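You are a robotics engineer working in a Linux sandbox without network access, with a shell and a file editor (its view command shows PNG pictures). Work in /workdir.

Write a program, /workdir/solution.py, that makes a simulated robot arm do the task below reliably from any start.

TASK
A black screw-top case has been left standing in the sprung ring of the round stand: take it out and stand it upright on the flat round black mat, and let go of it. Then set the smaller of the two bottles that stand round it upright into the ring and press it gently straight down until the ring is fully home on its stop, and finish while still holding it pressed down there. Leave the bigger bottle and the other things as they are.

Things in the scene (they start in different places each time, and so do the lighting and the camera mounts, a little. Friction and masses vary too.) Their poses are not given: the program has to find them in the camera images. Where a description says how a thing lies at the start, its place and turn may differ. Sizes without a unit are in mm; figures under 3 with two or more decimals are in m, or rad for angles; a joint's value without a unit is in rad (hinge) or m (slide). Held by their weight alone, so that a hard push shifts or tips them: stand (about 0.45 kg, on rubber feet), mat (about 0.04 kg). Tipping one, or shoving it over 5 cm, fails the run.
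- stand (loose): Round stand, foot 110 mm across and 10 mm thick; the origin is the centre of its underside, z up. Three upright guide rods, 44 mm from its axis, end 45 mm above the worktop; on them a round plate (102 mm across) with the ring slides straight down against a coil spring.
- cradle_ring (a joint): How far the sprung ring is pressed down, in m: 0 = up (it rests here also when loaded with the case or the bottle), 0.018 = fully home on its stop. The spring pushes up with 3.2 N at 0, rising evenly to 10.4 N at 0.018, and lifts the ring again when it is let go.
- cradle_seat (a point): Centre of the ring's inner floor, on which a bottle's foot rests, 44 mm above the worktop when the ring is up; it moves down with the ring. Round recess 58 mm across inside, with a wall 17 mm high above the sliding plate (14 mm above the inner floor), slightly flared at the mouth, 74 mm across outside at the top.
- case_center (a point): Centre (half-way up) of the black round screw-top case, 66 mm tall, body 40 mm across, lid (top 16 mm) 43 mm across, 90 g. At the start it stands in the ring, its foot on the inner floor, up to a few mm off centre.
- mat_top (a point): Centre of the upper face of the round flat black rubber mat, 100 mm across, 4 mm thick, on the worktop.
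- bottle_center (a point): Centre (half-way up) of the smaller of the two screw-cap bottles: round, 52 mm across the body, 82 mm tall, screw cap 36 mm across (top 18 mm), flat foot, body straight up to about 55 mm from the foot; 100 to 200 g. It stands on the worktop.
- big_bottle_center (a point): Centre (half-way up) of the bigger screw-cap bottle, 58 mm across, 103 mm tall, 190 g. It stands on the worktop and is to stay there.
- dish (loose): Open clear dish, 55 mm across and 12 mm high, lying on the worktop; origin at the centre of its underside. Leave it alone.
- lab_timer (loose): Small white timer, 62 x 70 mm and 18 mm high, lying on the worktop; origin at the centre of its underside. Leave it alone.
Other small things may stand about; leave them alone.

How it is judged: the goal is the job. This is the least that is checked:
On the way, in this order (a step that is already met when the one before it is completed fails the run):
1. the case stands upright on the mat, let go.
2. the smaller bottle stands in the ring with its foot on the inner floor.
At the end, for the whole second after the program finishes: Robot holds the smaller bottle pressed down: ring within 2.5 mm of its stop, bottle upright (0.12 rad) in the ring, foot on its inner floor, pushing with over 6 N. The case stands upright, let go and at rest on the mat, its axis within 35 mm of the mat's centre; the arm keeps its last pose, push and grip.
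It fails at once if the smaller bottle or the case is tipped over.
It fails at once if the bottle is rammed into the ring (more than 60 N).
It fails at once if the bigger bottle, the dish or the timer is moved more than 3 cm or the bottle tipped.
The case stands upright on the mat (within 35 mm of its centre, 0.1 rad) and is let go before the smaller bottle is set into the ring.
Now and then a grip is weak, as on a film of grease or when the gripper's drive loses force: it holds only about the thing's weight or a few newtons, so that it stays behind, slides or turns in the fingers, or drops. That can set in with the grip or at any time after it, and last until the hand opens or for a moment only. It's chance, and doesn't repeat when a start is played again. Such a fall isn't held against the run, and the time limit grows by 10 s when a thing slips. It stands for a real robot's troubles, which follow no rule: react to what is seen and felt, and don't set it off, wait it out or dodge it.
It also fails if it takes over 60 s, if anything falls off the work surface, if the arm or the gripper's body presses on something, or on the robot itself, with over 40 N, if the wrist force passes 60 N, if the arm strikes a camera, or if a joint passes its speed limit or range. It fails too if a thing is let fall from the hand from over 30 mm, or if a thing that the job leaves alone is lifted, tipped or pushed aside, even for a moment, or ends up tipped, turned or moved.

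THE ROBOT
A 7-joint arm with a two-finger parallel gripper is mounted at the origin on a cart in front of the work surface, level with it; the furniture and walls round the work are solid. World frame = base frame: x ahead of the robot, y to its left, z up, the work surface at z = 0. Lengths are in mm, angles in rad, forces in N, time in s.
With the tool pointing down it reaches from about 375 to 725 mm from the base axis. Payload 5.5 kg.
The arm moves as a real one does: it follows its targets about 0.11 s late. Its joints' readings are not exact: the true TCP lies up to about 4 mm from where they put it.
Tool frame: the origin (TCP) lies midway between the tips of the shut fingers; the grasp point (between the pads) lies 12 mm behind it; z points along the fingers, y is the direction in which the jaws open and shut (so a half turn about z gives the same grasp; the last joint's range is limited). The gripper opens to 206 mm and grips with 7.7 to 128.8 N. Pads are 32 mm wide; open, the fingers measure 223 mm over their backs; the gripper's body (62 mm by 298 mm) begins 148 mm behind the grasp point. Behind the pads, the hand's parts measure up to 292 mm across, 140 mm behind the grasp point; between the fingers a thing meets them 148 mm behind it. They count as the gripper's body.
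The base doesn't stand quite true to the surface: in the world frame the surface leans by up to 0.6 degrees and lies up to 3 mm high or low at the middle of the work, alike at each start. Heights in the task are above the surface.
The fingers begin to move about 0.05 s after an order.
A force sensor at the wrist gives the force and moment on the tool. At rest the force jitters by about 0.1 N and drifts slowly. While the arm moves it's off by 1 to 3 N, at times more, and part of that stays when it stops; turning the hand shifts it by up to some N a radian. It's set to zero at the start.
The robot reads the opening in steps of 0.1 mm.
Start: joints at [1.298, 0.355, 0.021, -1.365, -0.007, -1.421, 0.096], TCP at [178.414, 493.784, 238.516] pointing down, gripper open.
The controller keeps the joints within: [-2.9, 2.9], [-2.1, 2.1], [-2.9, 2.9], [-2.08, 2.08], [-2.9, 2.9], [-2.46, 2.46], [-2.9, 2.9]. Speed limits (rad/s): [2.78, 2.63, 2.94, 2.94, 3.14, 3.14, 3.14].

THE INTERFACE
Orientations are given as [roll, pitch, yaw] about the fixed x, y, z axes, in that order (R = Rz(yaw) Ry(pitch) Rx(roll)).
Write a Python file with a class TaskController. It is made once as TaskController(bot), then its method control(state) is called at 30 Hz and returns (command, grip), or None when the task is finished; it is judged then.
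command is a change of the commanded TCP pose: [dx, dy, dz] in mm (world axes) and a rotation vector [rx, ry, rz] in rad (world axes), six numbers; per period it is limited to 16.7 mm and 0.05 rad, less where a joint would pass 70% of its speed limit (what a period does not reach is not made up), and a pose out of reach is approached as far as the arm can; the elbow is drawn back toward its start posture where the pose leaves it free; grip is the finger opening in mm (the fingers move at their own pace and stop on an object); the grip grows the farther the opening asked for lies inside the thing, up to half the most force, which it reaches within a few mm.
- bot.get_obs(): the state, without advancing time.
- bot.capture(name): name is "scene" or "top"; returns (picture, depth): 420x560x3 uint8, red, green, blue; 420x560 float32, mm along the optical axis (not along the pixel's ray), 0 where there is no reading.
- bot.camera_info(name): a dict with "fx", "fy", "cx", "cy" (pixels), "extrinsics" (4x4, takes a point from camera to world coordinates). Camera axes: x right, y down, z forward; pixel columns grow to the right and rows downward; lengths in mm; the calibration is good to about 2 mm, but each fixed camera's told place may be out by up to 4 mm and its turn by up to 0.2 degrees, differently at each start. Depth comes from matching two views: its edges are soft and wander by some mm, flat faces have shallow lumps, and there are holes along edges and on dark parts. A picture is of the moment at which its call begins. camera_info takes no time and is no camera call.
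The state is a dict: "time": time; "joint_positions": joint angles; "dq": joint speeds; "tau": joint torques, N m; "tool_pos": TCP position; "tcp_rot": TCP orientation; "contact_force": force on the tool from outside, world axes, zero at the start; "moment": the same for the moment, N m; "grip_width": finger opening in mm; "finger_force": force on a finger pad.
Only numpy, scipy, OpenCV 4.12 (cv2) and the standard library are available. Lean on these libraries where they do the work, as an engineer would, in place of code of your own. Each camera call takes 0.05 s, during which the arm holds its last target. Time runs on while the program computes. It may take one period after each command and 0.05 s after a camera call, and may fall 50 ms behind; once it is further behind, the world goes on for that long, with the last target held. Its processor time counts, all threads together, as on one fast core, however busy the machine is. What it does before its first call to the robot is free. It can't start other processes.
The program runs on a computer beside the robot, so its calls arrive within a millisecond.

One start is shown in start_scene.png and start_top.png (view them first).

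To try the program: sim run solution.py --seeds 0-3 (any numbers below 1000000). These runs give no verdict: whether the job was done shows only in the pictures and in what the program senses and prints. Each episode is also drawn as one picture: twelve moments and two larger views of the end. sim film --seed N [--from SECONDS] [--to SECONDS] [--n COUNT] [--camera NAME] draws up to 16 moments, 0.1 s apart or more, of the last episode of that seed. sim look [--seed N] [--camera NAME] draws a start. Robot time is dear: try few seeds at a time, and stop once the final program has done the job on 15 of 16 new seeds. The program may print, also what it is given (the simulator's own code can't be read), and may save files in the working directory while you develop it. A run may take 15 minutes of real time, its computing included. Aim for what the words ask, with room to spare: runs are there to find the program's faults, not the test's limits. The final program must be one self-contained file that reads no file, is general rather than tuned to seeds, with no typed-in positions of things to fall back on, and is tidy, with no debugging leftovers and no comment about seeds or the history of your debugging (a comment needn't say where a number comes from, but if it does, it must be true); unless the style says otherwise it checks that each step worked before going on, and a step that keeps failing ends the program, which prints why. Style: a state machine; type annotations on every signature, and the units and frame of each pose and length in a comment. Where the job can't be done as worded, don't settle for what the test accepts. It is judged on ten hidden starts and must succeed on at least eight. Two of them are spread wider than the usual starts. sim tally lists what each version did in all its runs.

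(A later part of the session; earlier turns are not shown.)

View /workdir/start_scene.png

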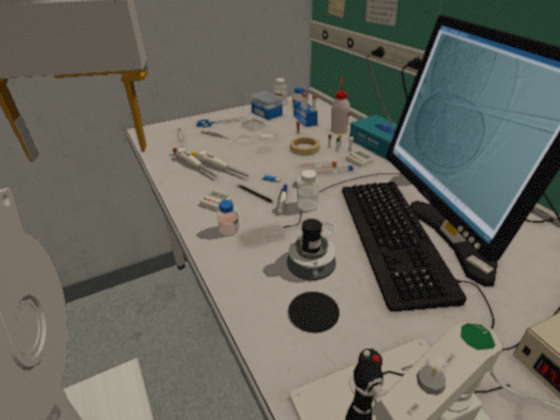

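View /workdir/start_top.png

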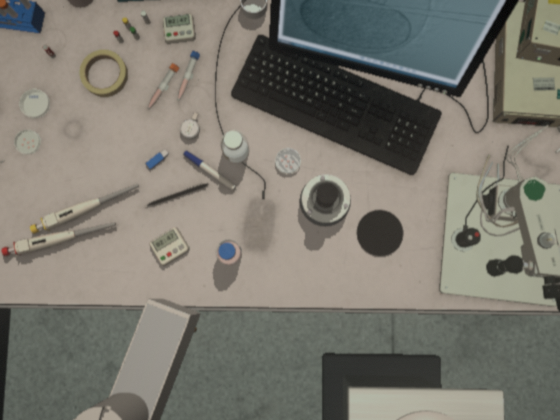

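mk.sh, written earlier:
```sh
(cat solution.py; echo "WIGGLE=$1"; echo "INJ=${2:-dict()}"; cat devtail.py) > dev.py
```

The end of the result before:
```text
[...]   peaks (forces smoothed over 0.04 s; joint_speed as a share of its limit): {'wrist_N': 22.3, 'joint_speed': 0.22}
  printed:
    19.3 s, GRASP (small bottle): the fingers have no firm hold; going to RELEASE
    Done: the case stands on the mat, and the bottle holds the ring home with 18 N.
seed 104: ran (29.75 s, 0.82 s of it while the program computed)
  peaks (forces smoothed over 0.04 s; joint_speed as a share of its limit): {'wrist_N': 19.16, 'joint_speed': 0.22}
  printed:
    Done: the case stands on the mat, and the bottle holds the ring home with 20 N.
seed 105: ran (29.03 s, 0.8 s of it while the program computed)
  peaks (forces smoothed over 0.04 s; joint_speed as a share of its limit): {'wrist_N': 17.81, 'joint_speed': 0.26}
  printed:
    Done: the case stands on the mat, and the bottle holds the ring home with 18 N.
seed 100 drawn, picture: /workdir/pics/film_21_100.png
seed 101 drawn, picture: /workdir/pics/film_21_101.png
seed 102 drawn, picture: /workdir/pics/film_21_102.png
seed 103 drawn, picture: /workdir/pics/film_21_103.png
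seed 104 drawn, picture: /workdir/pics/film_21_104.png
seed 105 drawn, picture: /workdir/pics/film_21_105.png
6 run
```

```bash
cd /workdir; cat > ends.py <<'E'
import sys,glob,cv2,numpy as np
ims=[]
for k in range(int(sys.argv[1]),int(sys.argv[2])+1):
    im=cv2.imread(sorted(glob.glob(f'pics/film_*_{k}.png'))[-1])[815:1055,770:1050]
    im=cv2.resize(im,None,fx=2,fy=2,interpolation=cv2.INTER_CUBIC);cv2.putText(im,str(k),(5,25),0,.8,(0,255,255),2);ims.append(im)
while len(ims)%3:ims.append(ims[0]*0)
cv2.imwrite('pics/ends.png',np.vstack([np.hstack(ims[i:i+3]) for i in range(0,len(ims),3)]))
E
python3 ends.py 100 105; sim tally
```

View /workdir/pics/ends.png

```text
version 1, grab.py: 6 runs, on seeds 0-5; peak wrist force 0 N, highest fall 0 mm, largest shift of a thing to be left alone 0 mm
version 2, probe.py: 1 runs, on seeds 0; peak wrist force 29 N, highest fall 0 mm, largest shift of a thing to be left alone 0 mm
version 3, dev.py: 4 runs, on seeds 1-4; peak wrist force 20 N, highest fall 0 mm, largest shift of a thing to be left alone 0 mm
version 4, dev.py: 2 runs, on seeds 0-1; peak wrist force 12 N, highest fall 60 mm, largest shift of a thing to be left alone 0 mm
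version 5, dev.py: 2 runs, on seeds 0,5; peak wrist force 20 N, highest fall 4 mm, largest shift of a thing to be left alone 0 mm
version 6, solution.py as it stands: 6 runs, on seeds 100-105; peak wrist force 22 N, highest fall 0 mm, largest shift of a thing to be left alone 0 mm
```

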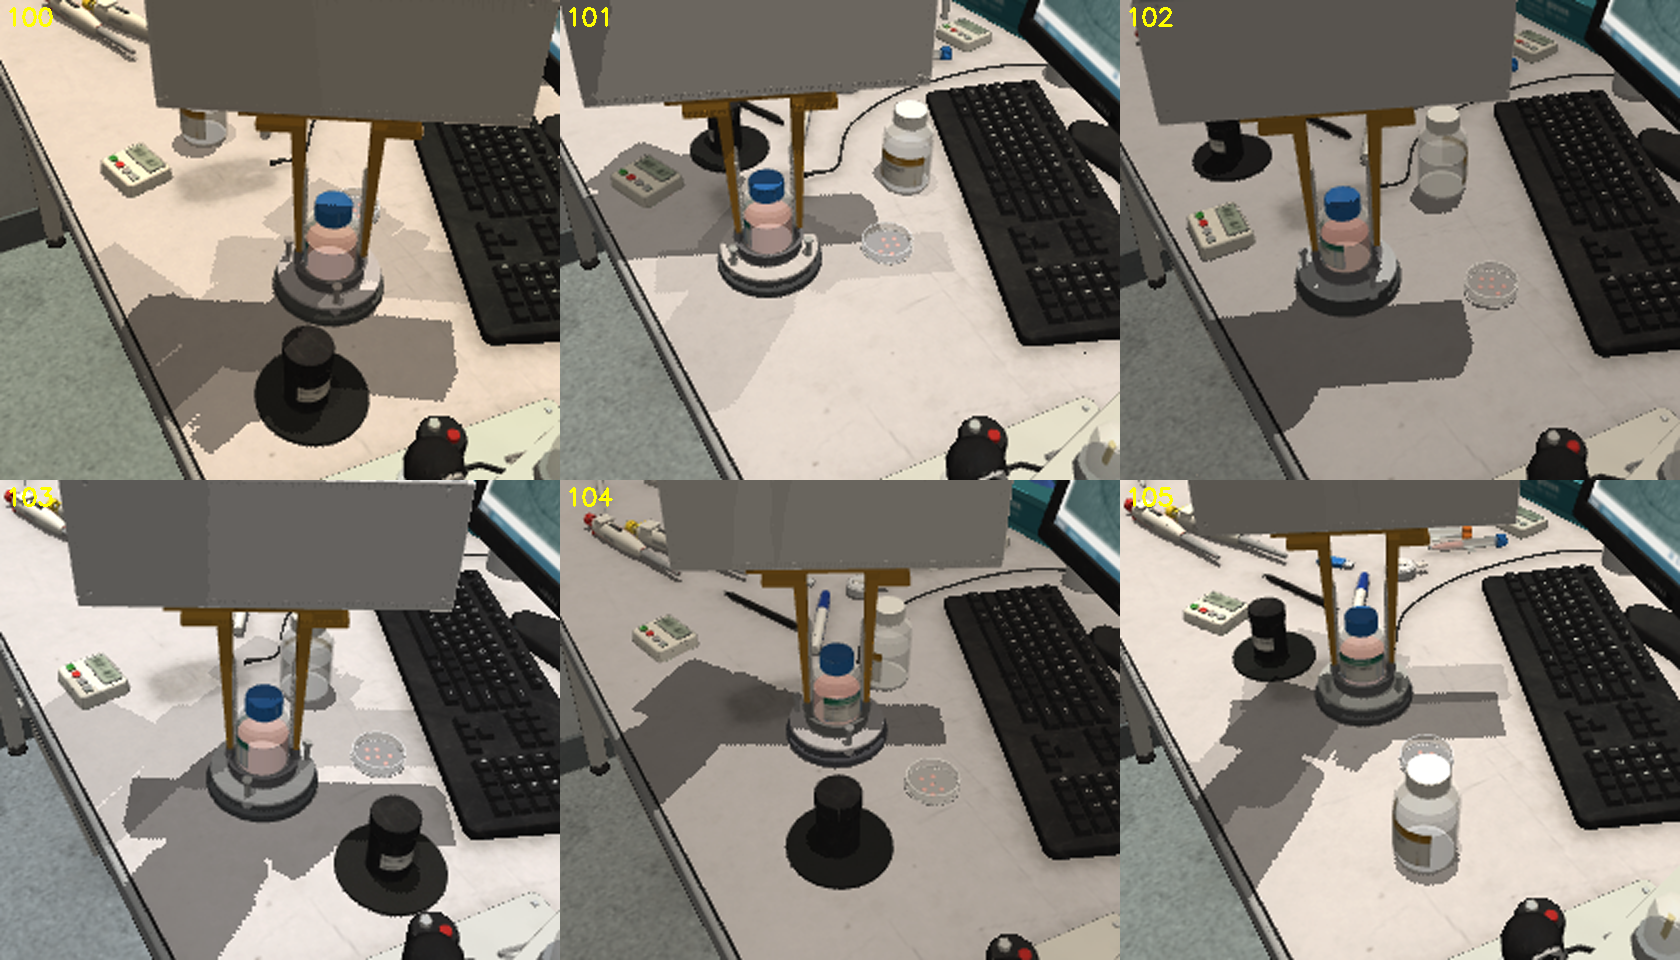

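```bash
cd /workdir; sim run solution.py --seeds 106-110 | grep -v drawn
```

```text
seed 106: ran (30.12 s, 0.39 s of it while the program computed)
  peaks (forces smoothed over 0.04 s; joint_speed as a share of its limit): {'wrist_N': 15.48, 'joint_speed': 0.22}
  printed:
    Done: the case stands on the mat, and the bottle holds the ring home with 15 N.
seed 107: ran (29.57 s, 0.44 s of it while the program computed)
  peaks (forces smoothed over 0.04 s; joint_speed as a share of its limit): {'wrist_N': 19.01, 'joint_speed': 0.25}
  printed:
    Done: the case stands on the mat, and the bottle holds the ring home with 19 N.
seed 108: ran (29.23 s, 0.67 s of it while the program computed)
  peaks (forces smoothed over 0.04 s; joint_speed as a share of its limit): {'wrist_N': 15.5, 'joint_speed': 0.22}
  printed:
    Done: the case stands on the mat, and the bottle holds the ring home with 12 N.
seed 109: ran (29.48 s, 0.32 s of it while the program computed)
  peaks (forces smoothed over 0.04 s; joint_speed as a share of its limit): {'wrist_N': 20.07, 'joint_speed': 0.24}
  printed:
    Done: the case stands on the mat, and the bottle holds the ring home with 14 N.
seed 110: ran (33.66 s, 0.68 s of it while the program computed)
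  peaks (forces smoothed over 0.04 s; joint_speed as a share of its limit): {'wrist_N': 14.83, 'joint_speed': 0.22}
  printed:
    5.8 s, GRASP (case): the fingers have no firm hold; going to RELEASE
    Done: the case stands on the mat, and the bottle holds the ring home with 15 N.
5 run
```

```bash
cd /workdir; sim run solution.py --seeds 111-115 | grep -v drawn; python3 ends.py 106 115; sim tally | tail -1
```

View /workdir/pics/ends.png

```text
seed 111: ran (29.27 s, 0.83 s of it while the program computed)
  peaks (forces smoothed over 0.04 s; joint_speed as a share of its limit): {'wrist_N': 17.08, 'joint_speed': 0.28}
  printed:
    Done: the case stands on the mat, and the bottle holds the ring home with 17 N.
seed 112: ran (31.44 s, 0.44 s of it while the program computed)
  peaks (forces smoothed over 0.04 s; joint_speed as a share of its limit): {'wrist_N': 15.06, 'joint_speed': 0.22}
  printed:
    Done: the case stands on the mat, and the bottle holds the ring home with 13 N.
seed 113: ran (28.23 s, 0.6 s of it while the program computed)
  peaks (forces smoothed over 0.04 s; joint_speed as a share of its limit): {'wrist_N': 16.46, 'joint_speed': 0.21}
  printed:
    Done: the case stands on the mat, and the bottle holds the ring home with 17 N.
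seed 114: ran (46.11 s, 0.51 s of it while the program computed)
  peaks (forces smoothed over 0.04 s; joint_speed as a share of its limit): {'wrist_N': 18.77, 'joint_speed': 0.23}
  printed:
    5.6 s, GRASP (case): the fingers have no firm hold; going to RELEASE
    Done: the case stands on the mat, and the bottle holds the ring home with 20 N.
seed 115: ran (30.81 s, 0.38 s of it while the program computed)
  peaks (forces smoothed over 0.04 s; joint_speed as a share of its limit): {'wrist_N': 20.74, 'joint_speed': 0.3}
  printed:
    Done: the case stands on the mat, and the bottle holds the ring home with 13 N.
5 run
version 6, solution.py as it stands: 16 runs, on seeds 100-115; peak wrist force 22 N, highest fall 0 mm, largest shift of a thing to be left alone 0 mm
```

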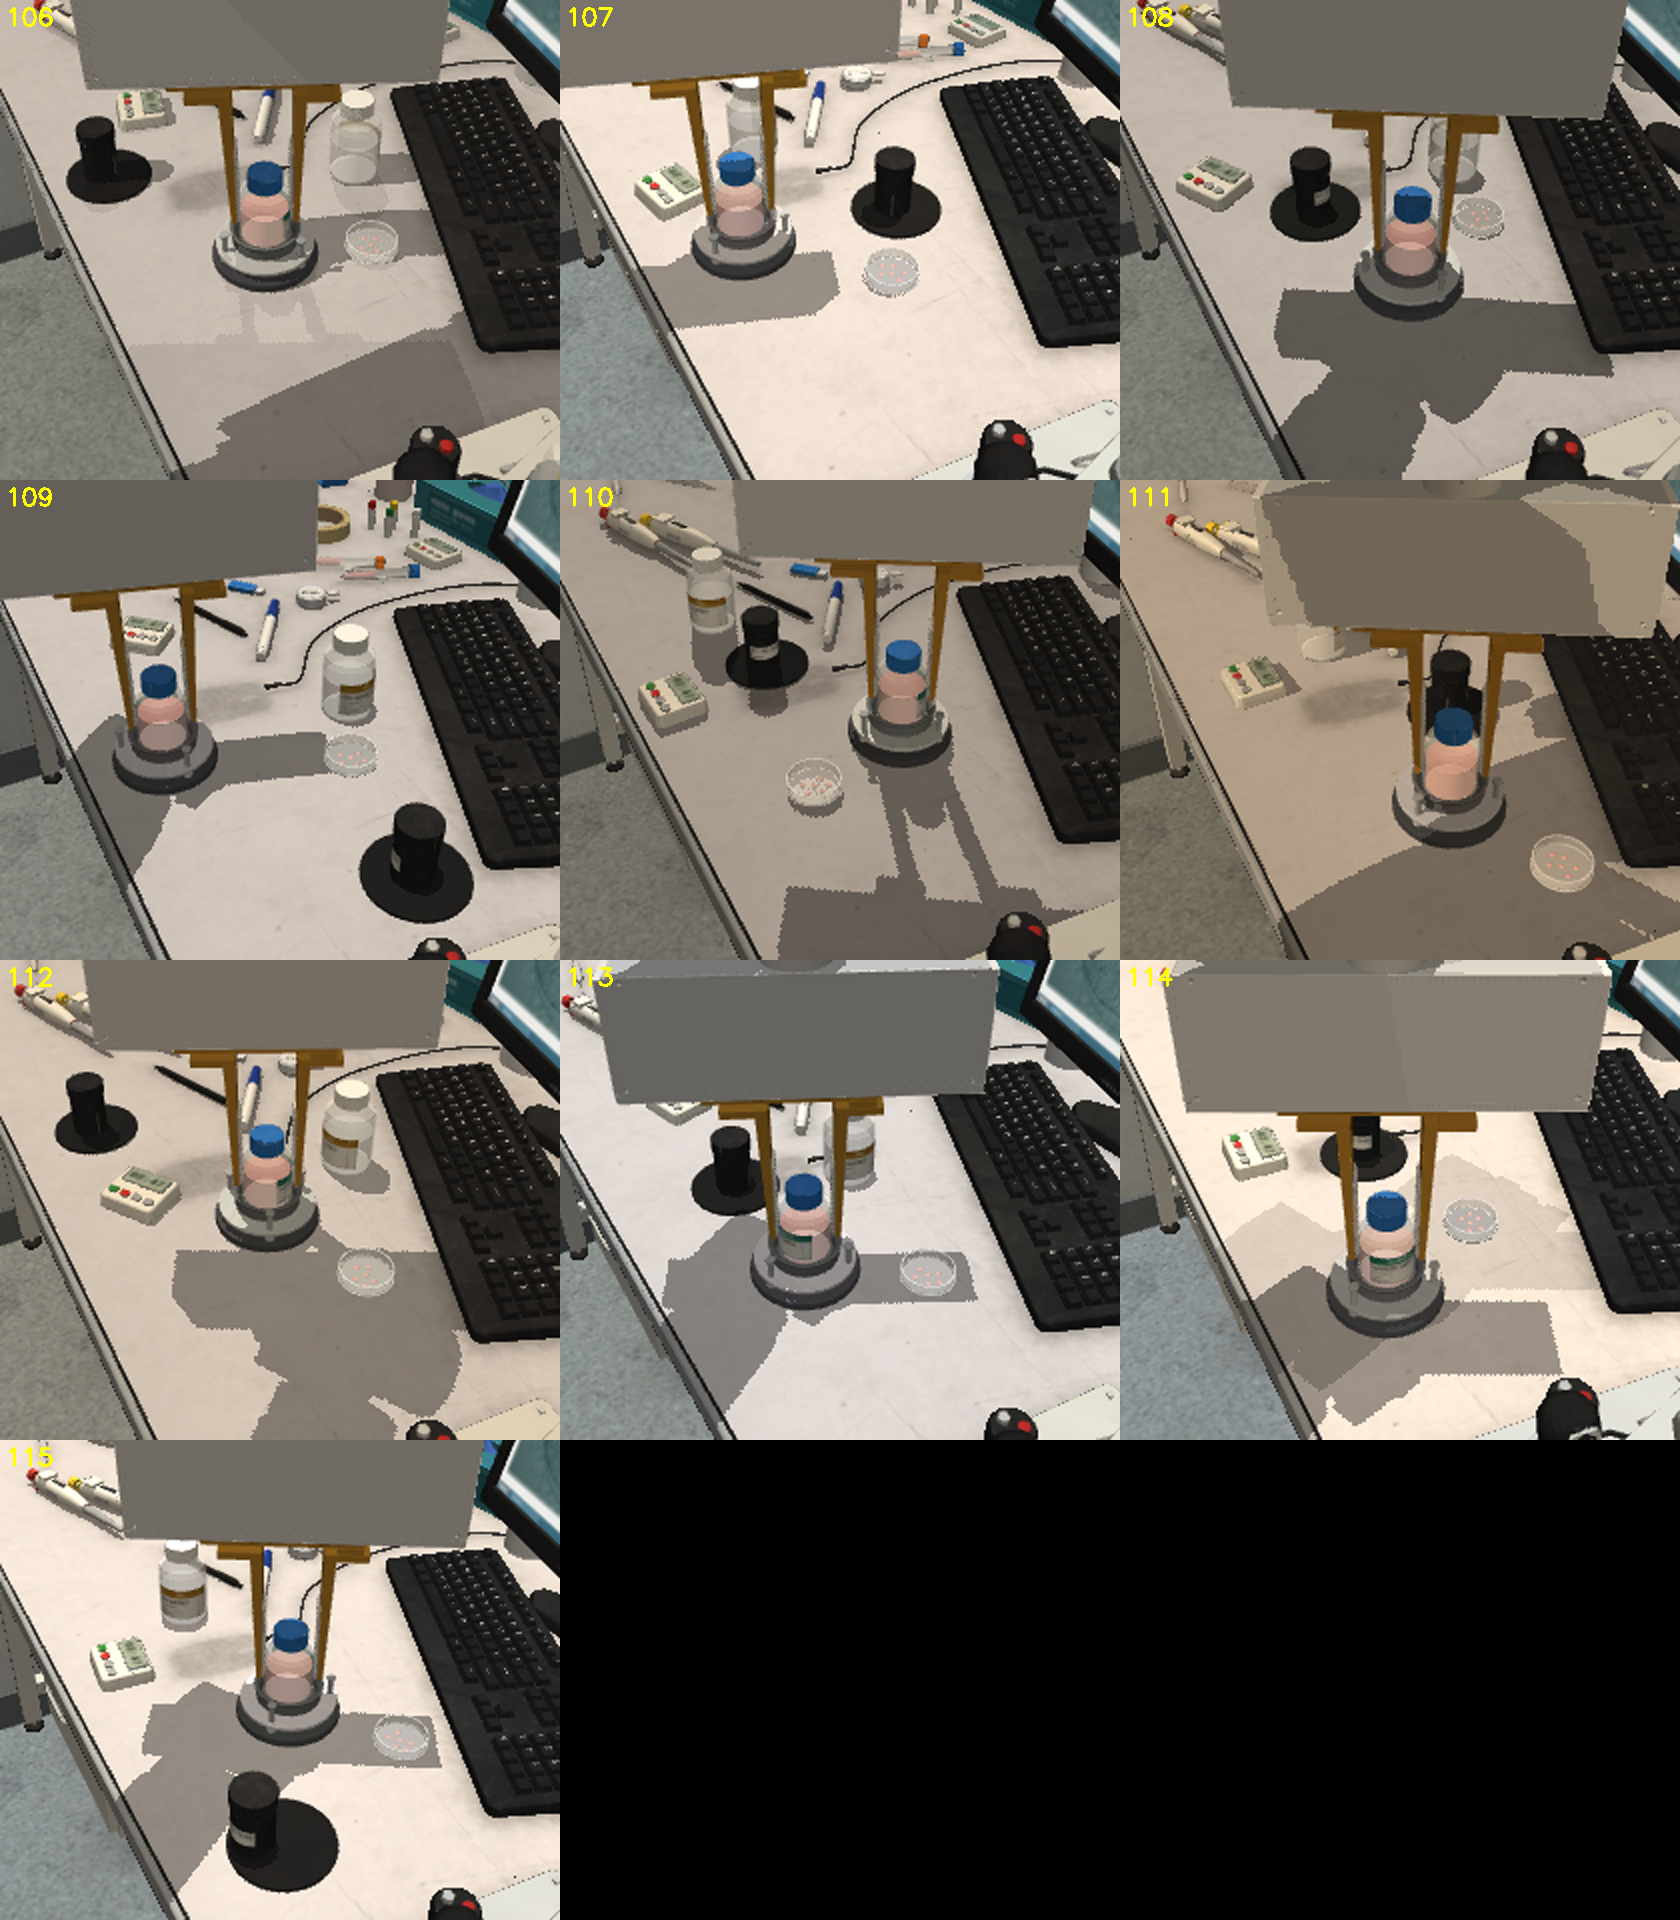

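```bash
cd /workdir; sim film --seed 115 --from 11 --to 16.5 --n 12; sim film --seed 114 --from 5 --to 29 --n 16
```

```text
picture: /workdir/pics/part_2_115.png
picture: /workdir/pics/part_3_114.png
```

View /workdir/pics/part_2_115.png

View /workdir/pics/part_3_114.png

```bash
cd /workdir; cat > t5.py <<'E'
import pickle,glob,numpy as np
for f in sorted(glob.glob('data/r_*.pkl')):
    L=pickle.load(open(f,'rb'))['log']
    for i in range(1,len(L)):
        if L[i][0]=='RELEASE' and L[i-1][0]!='RELEASE':
            print(f,round(L[i][3]['time'],1),' '.join('%.0f/%.1f'%(l[3]['grip_width'],l[3]['finger_force']) for l in L[i+3:i+22]))
E
python3 t5.py
```

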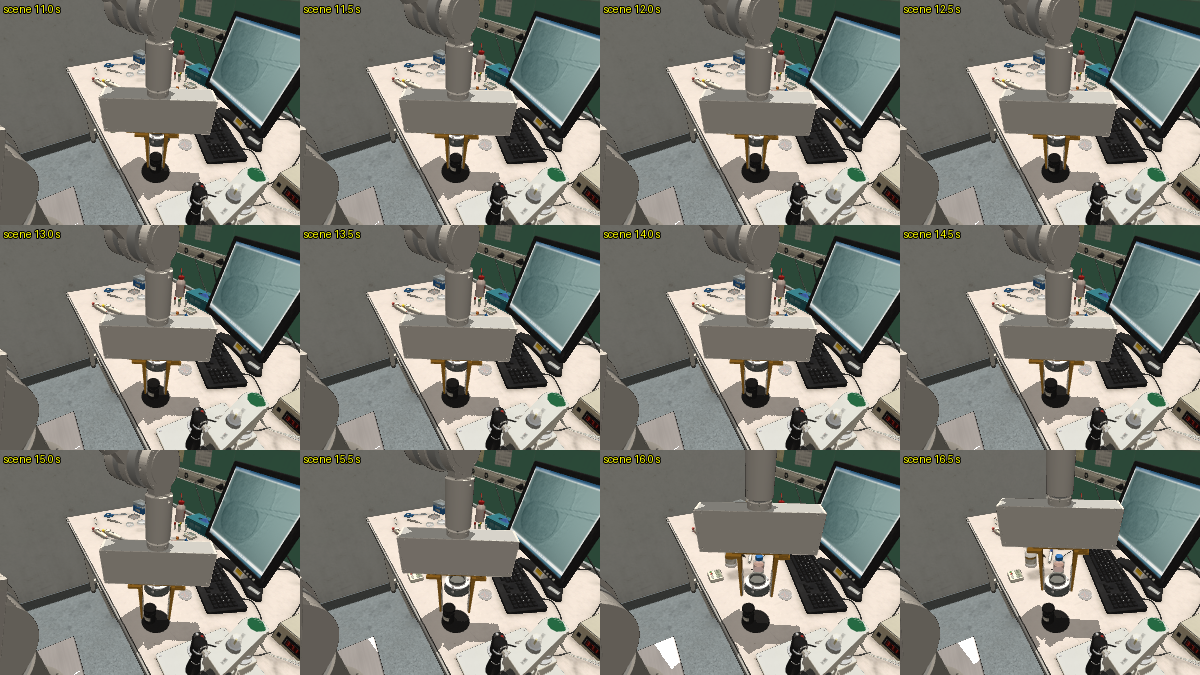

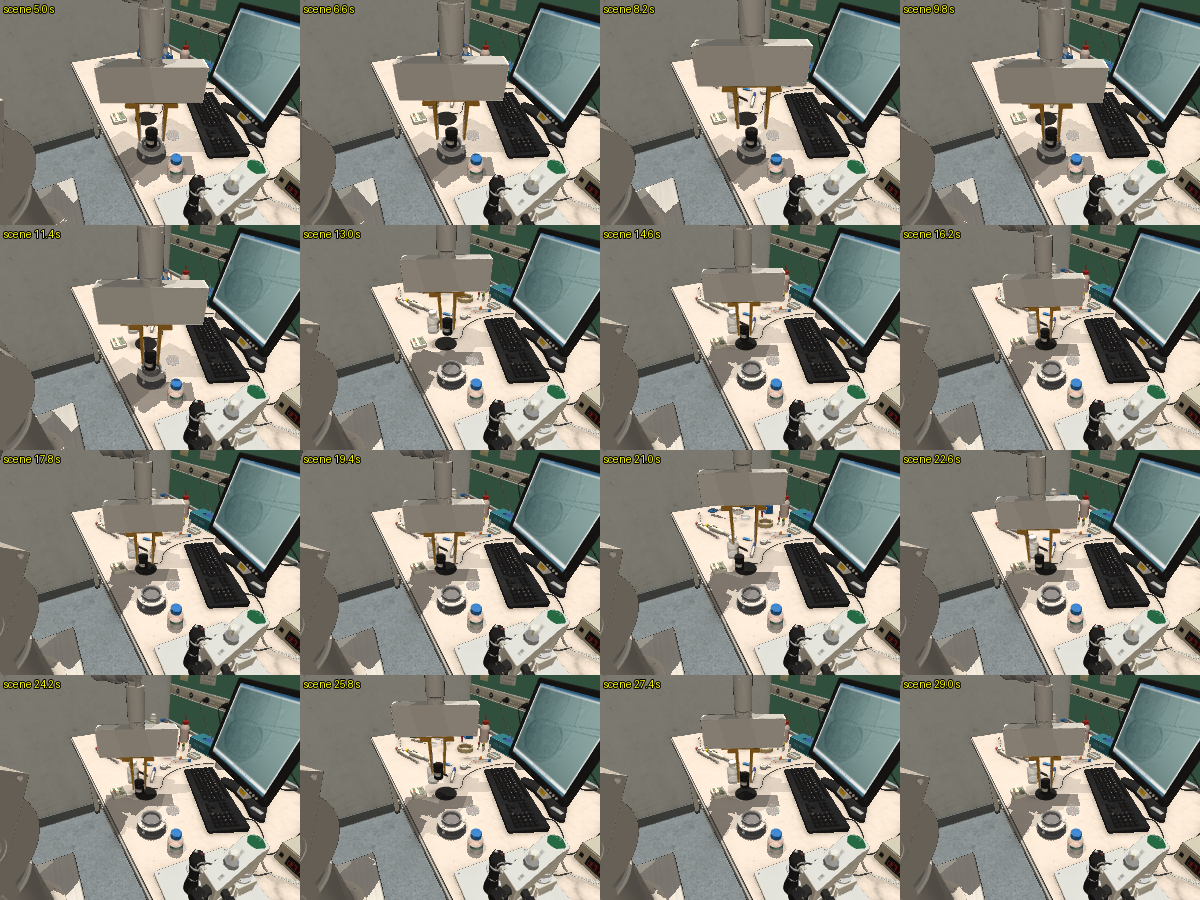

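```text
data/r_328.317.pkl 11.8 41/55.4 42/10.2 43/0.3 45/0.1 47/0.0 48/0.0 50/0.0 53/0.0 55/0.0 57/0.0 60/0.0 62/0.0 65/0.0 67/0.0 70/0.0 72/0.0 75/0.0 77/0.0 79/0.0
data/r_328.317.pkl 23.3 50/45.7 51/3.4 52/0.0 53/0.0 55/0.0 57/0.0 59/0.0 61/0.0 64/0.0 66/0.0 69/0.0 71/0.0 74/0.0 76/0.0 79/0.0 80/0.0 81/0.0 82/0.0 82/0.0
data/r_328.317.pkl 36.9 50/45.1 51/3.6 52/0.0 53/0.0 55/0.0 57/0.0 59/0.0 61/0.0 64/0.0 66/0.0 69/0.0 71/0.0 74/0.0 76/0.0 79/0.0 80/0.0 81/0.0 82/0.0 82/0.0
data/r_337.263.pkl 8.9 41/53.4 42/10.9 43/0.0 45/0.0 47/0.0 49/0.0 52/0.0 54/0.0 56/0.0 59/0.0 61/0.0 64/0.0 66/0.0 69/0.0 71/0.0 74/0.0 76/0.0 79/0.0 80/0.0
data/r_337.263.pkl 19.7 41/56.1 42/12.9 43/0.0 45/0.0 47/0.0 49/0.0 52/0.0 54/0.0 56/0.0 59/0.0 61/0.0 64/0.0 66/0.0 69/0.0 71/0.0 74/0.0 76/0.0 79/0.0 80/0.0
data/r_350.391.pkl 11.9 41/53.2 42/9.9 43/0.0 45/0.0 47/0.0 50/0.0 52/0.0 54/0.0 57/0.0 59/0.0 62/0.0 64/0.0 67/0.0 69/0.0 72/0.0 74/0.0 77/0.0 79/0.0 81/0.0
data/r_352.628.pkl 8.9 41/51.2 42/8.7 43/0.0 45/0.0 47/0.0 50/0.0 52/0.0 54/0.0 57/0.0 59/0.0 62/0.0 64/0.0 67/0.0 69/0.0 72/0.0 74/0.0 77/0.0 79/0.0 81/0.0
data/r_352.726.pkl 11.8 41/55.4 42/12.8 43/0.3 45/0.1 47/0.0 49/0.0 52/0.0 54/0.0 56/0.0 59/0.0 61/0.0 64/0.0 66/0.0 69/0.0 71/0.0 74/0.0 76/0.0 79/0.0 80/0.0
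data/r_354.397.pkl 12.6 41/56.9 42/13.0 43/0.0 45/0.0 47/0.0 49/0.0 52/0.0 54/0.0 56/0.0 59/0.0 61/0.0 64/0.0 66/0.0 69/0.0 71/0.0 74/0.0 76/0.0 79/0.0 80/0.0
```

```bash
cd /workdir; grep -nE "^(import|from) |print\(" solution.py; grep -niE "seed|debug|pickle|open\(|todo" solution.py; mkdir -p dev; mv dev.py devtail.py ends.py grab.py mk.sh p1.py p2.py part1.py probe.py rec.py t[1-5].py v.py v2.py data dev/; ls; sim tally | tail -1
```

```text
9:from __future__ import annotations
11:from collections import Counter, deque
12:from dataclasses import dataclass
13:from enum import Enum, auto
14:from typing import Any, Callable, Generator
16:import cv2
17:import numpy as np
18:from scipy import ndimage, optimize
545:        print(f"{self.arm.state['time']:.1f} s, {self.state.name} ({self.thing.name}): {why}; "
792:        print(f"Done: the case stands on the mat, and the bottle holds the ring home with {arm.force(3)[2]:.0f} N.")
dev
pics
solution.py
start_scene.png
start_top.png
version 6, solution.py as it stands: 16 runs, on seeds 100-115; peak wrist force 22 N, highest fall 0 mm, largest shift of a thing to be left alone 0 mm
```

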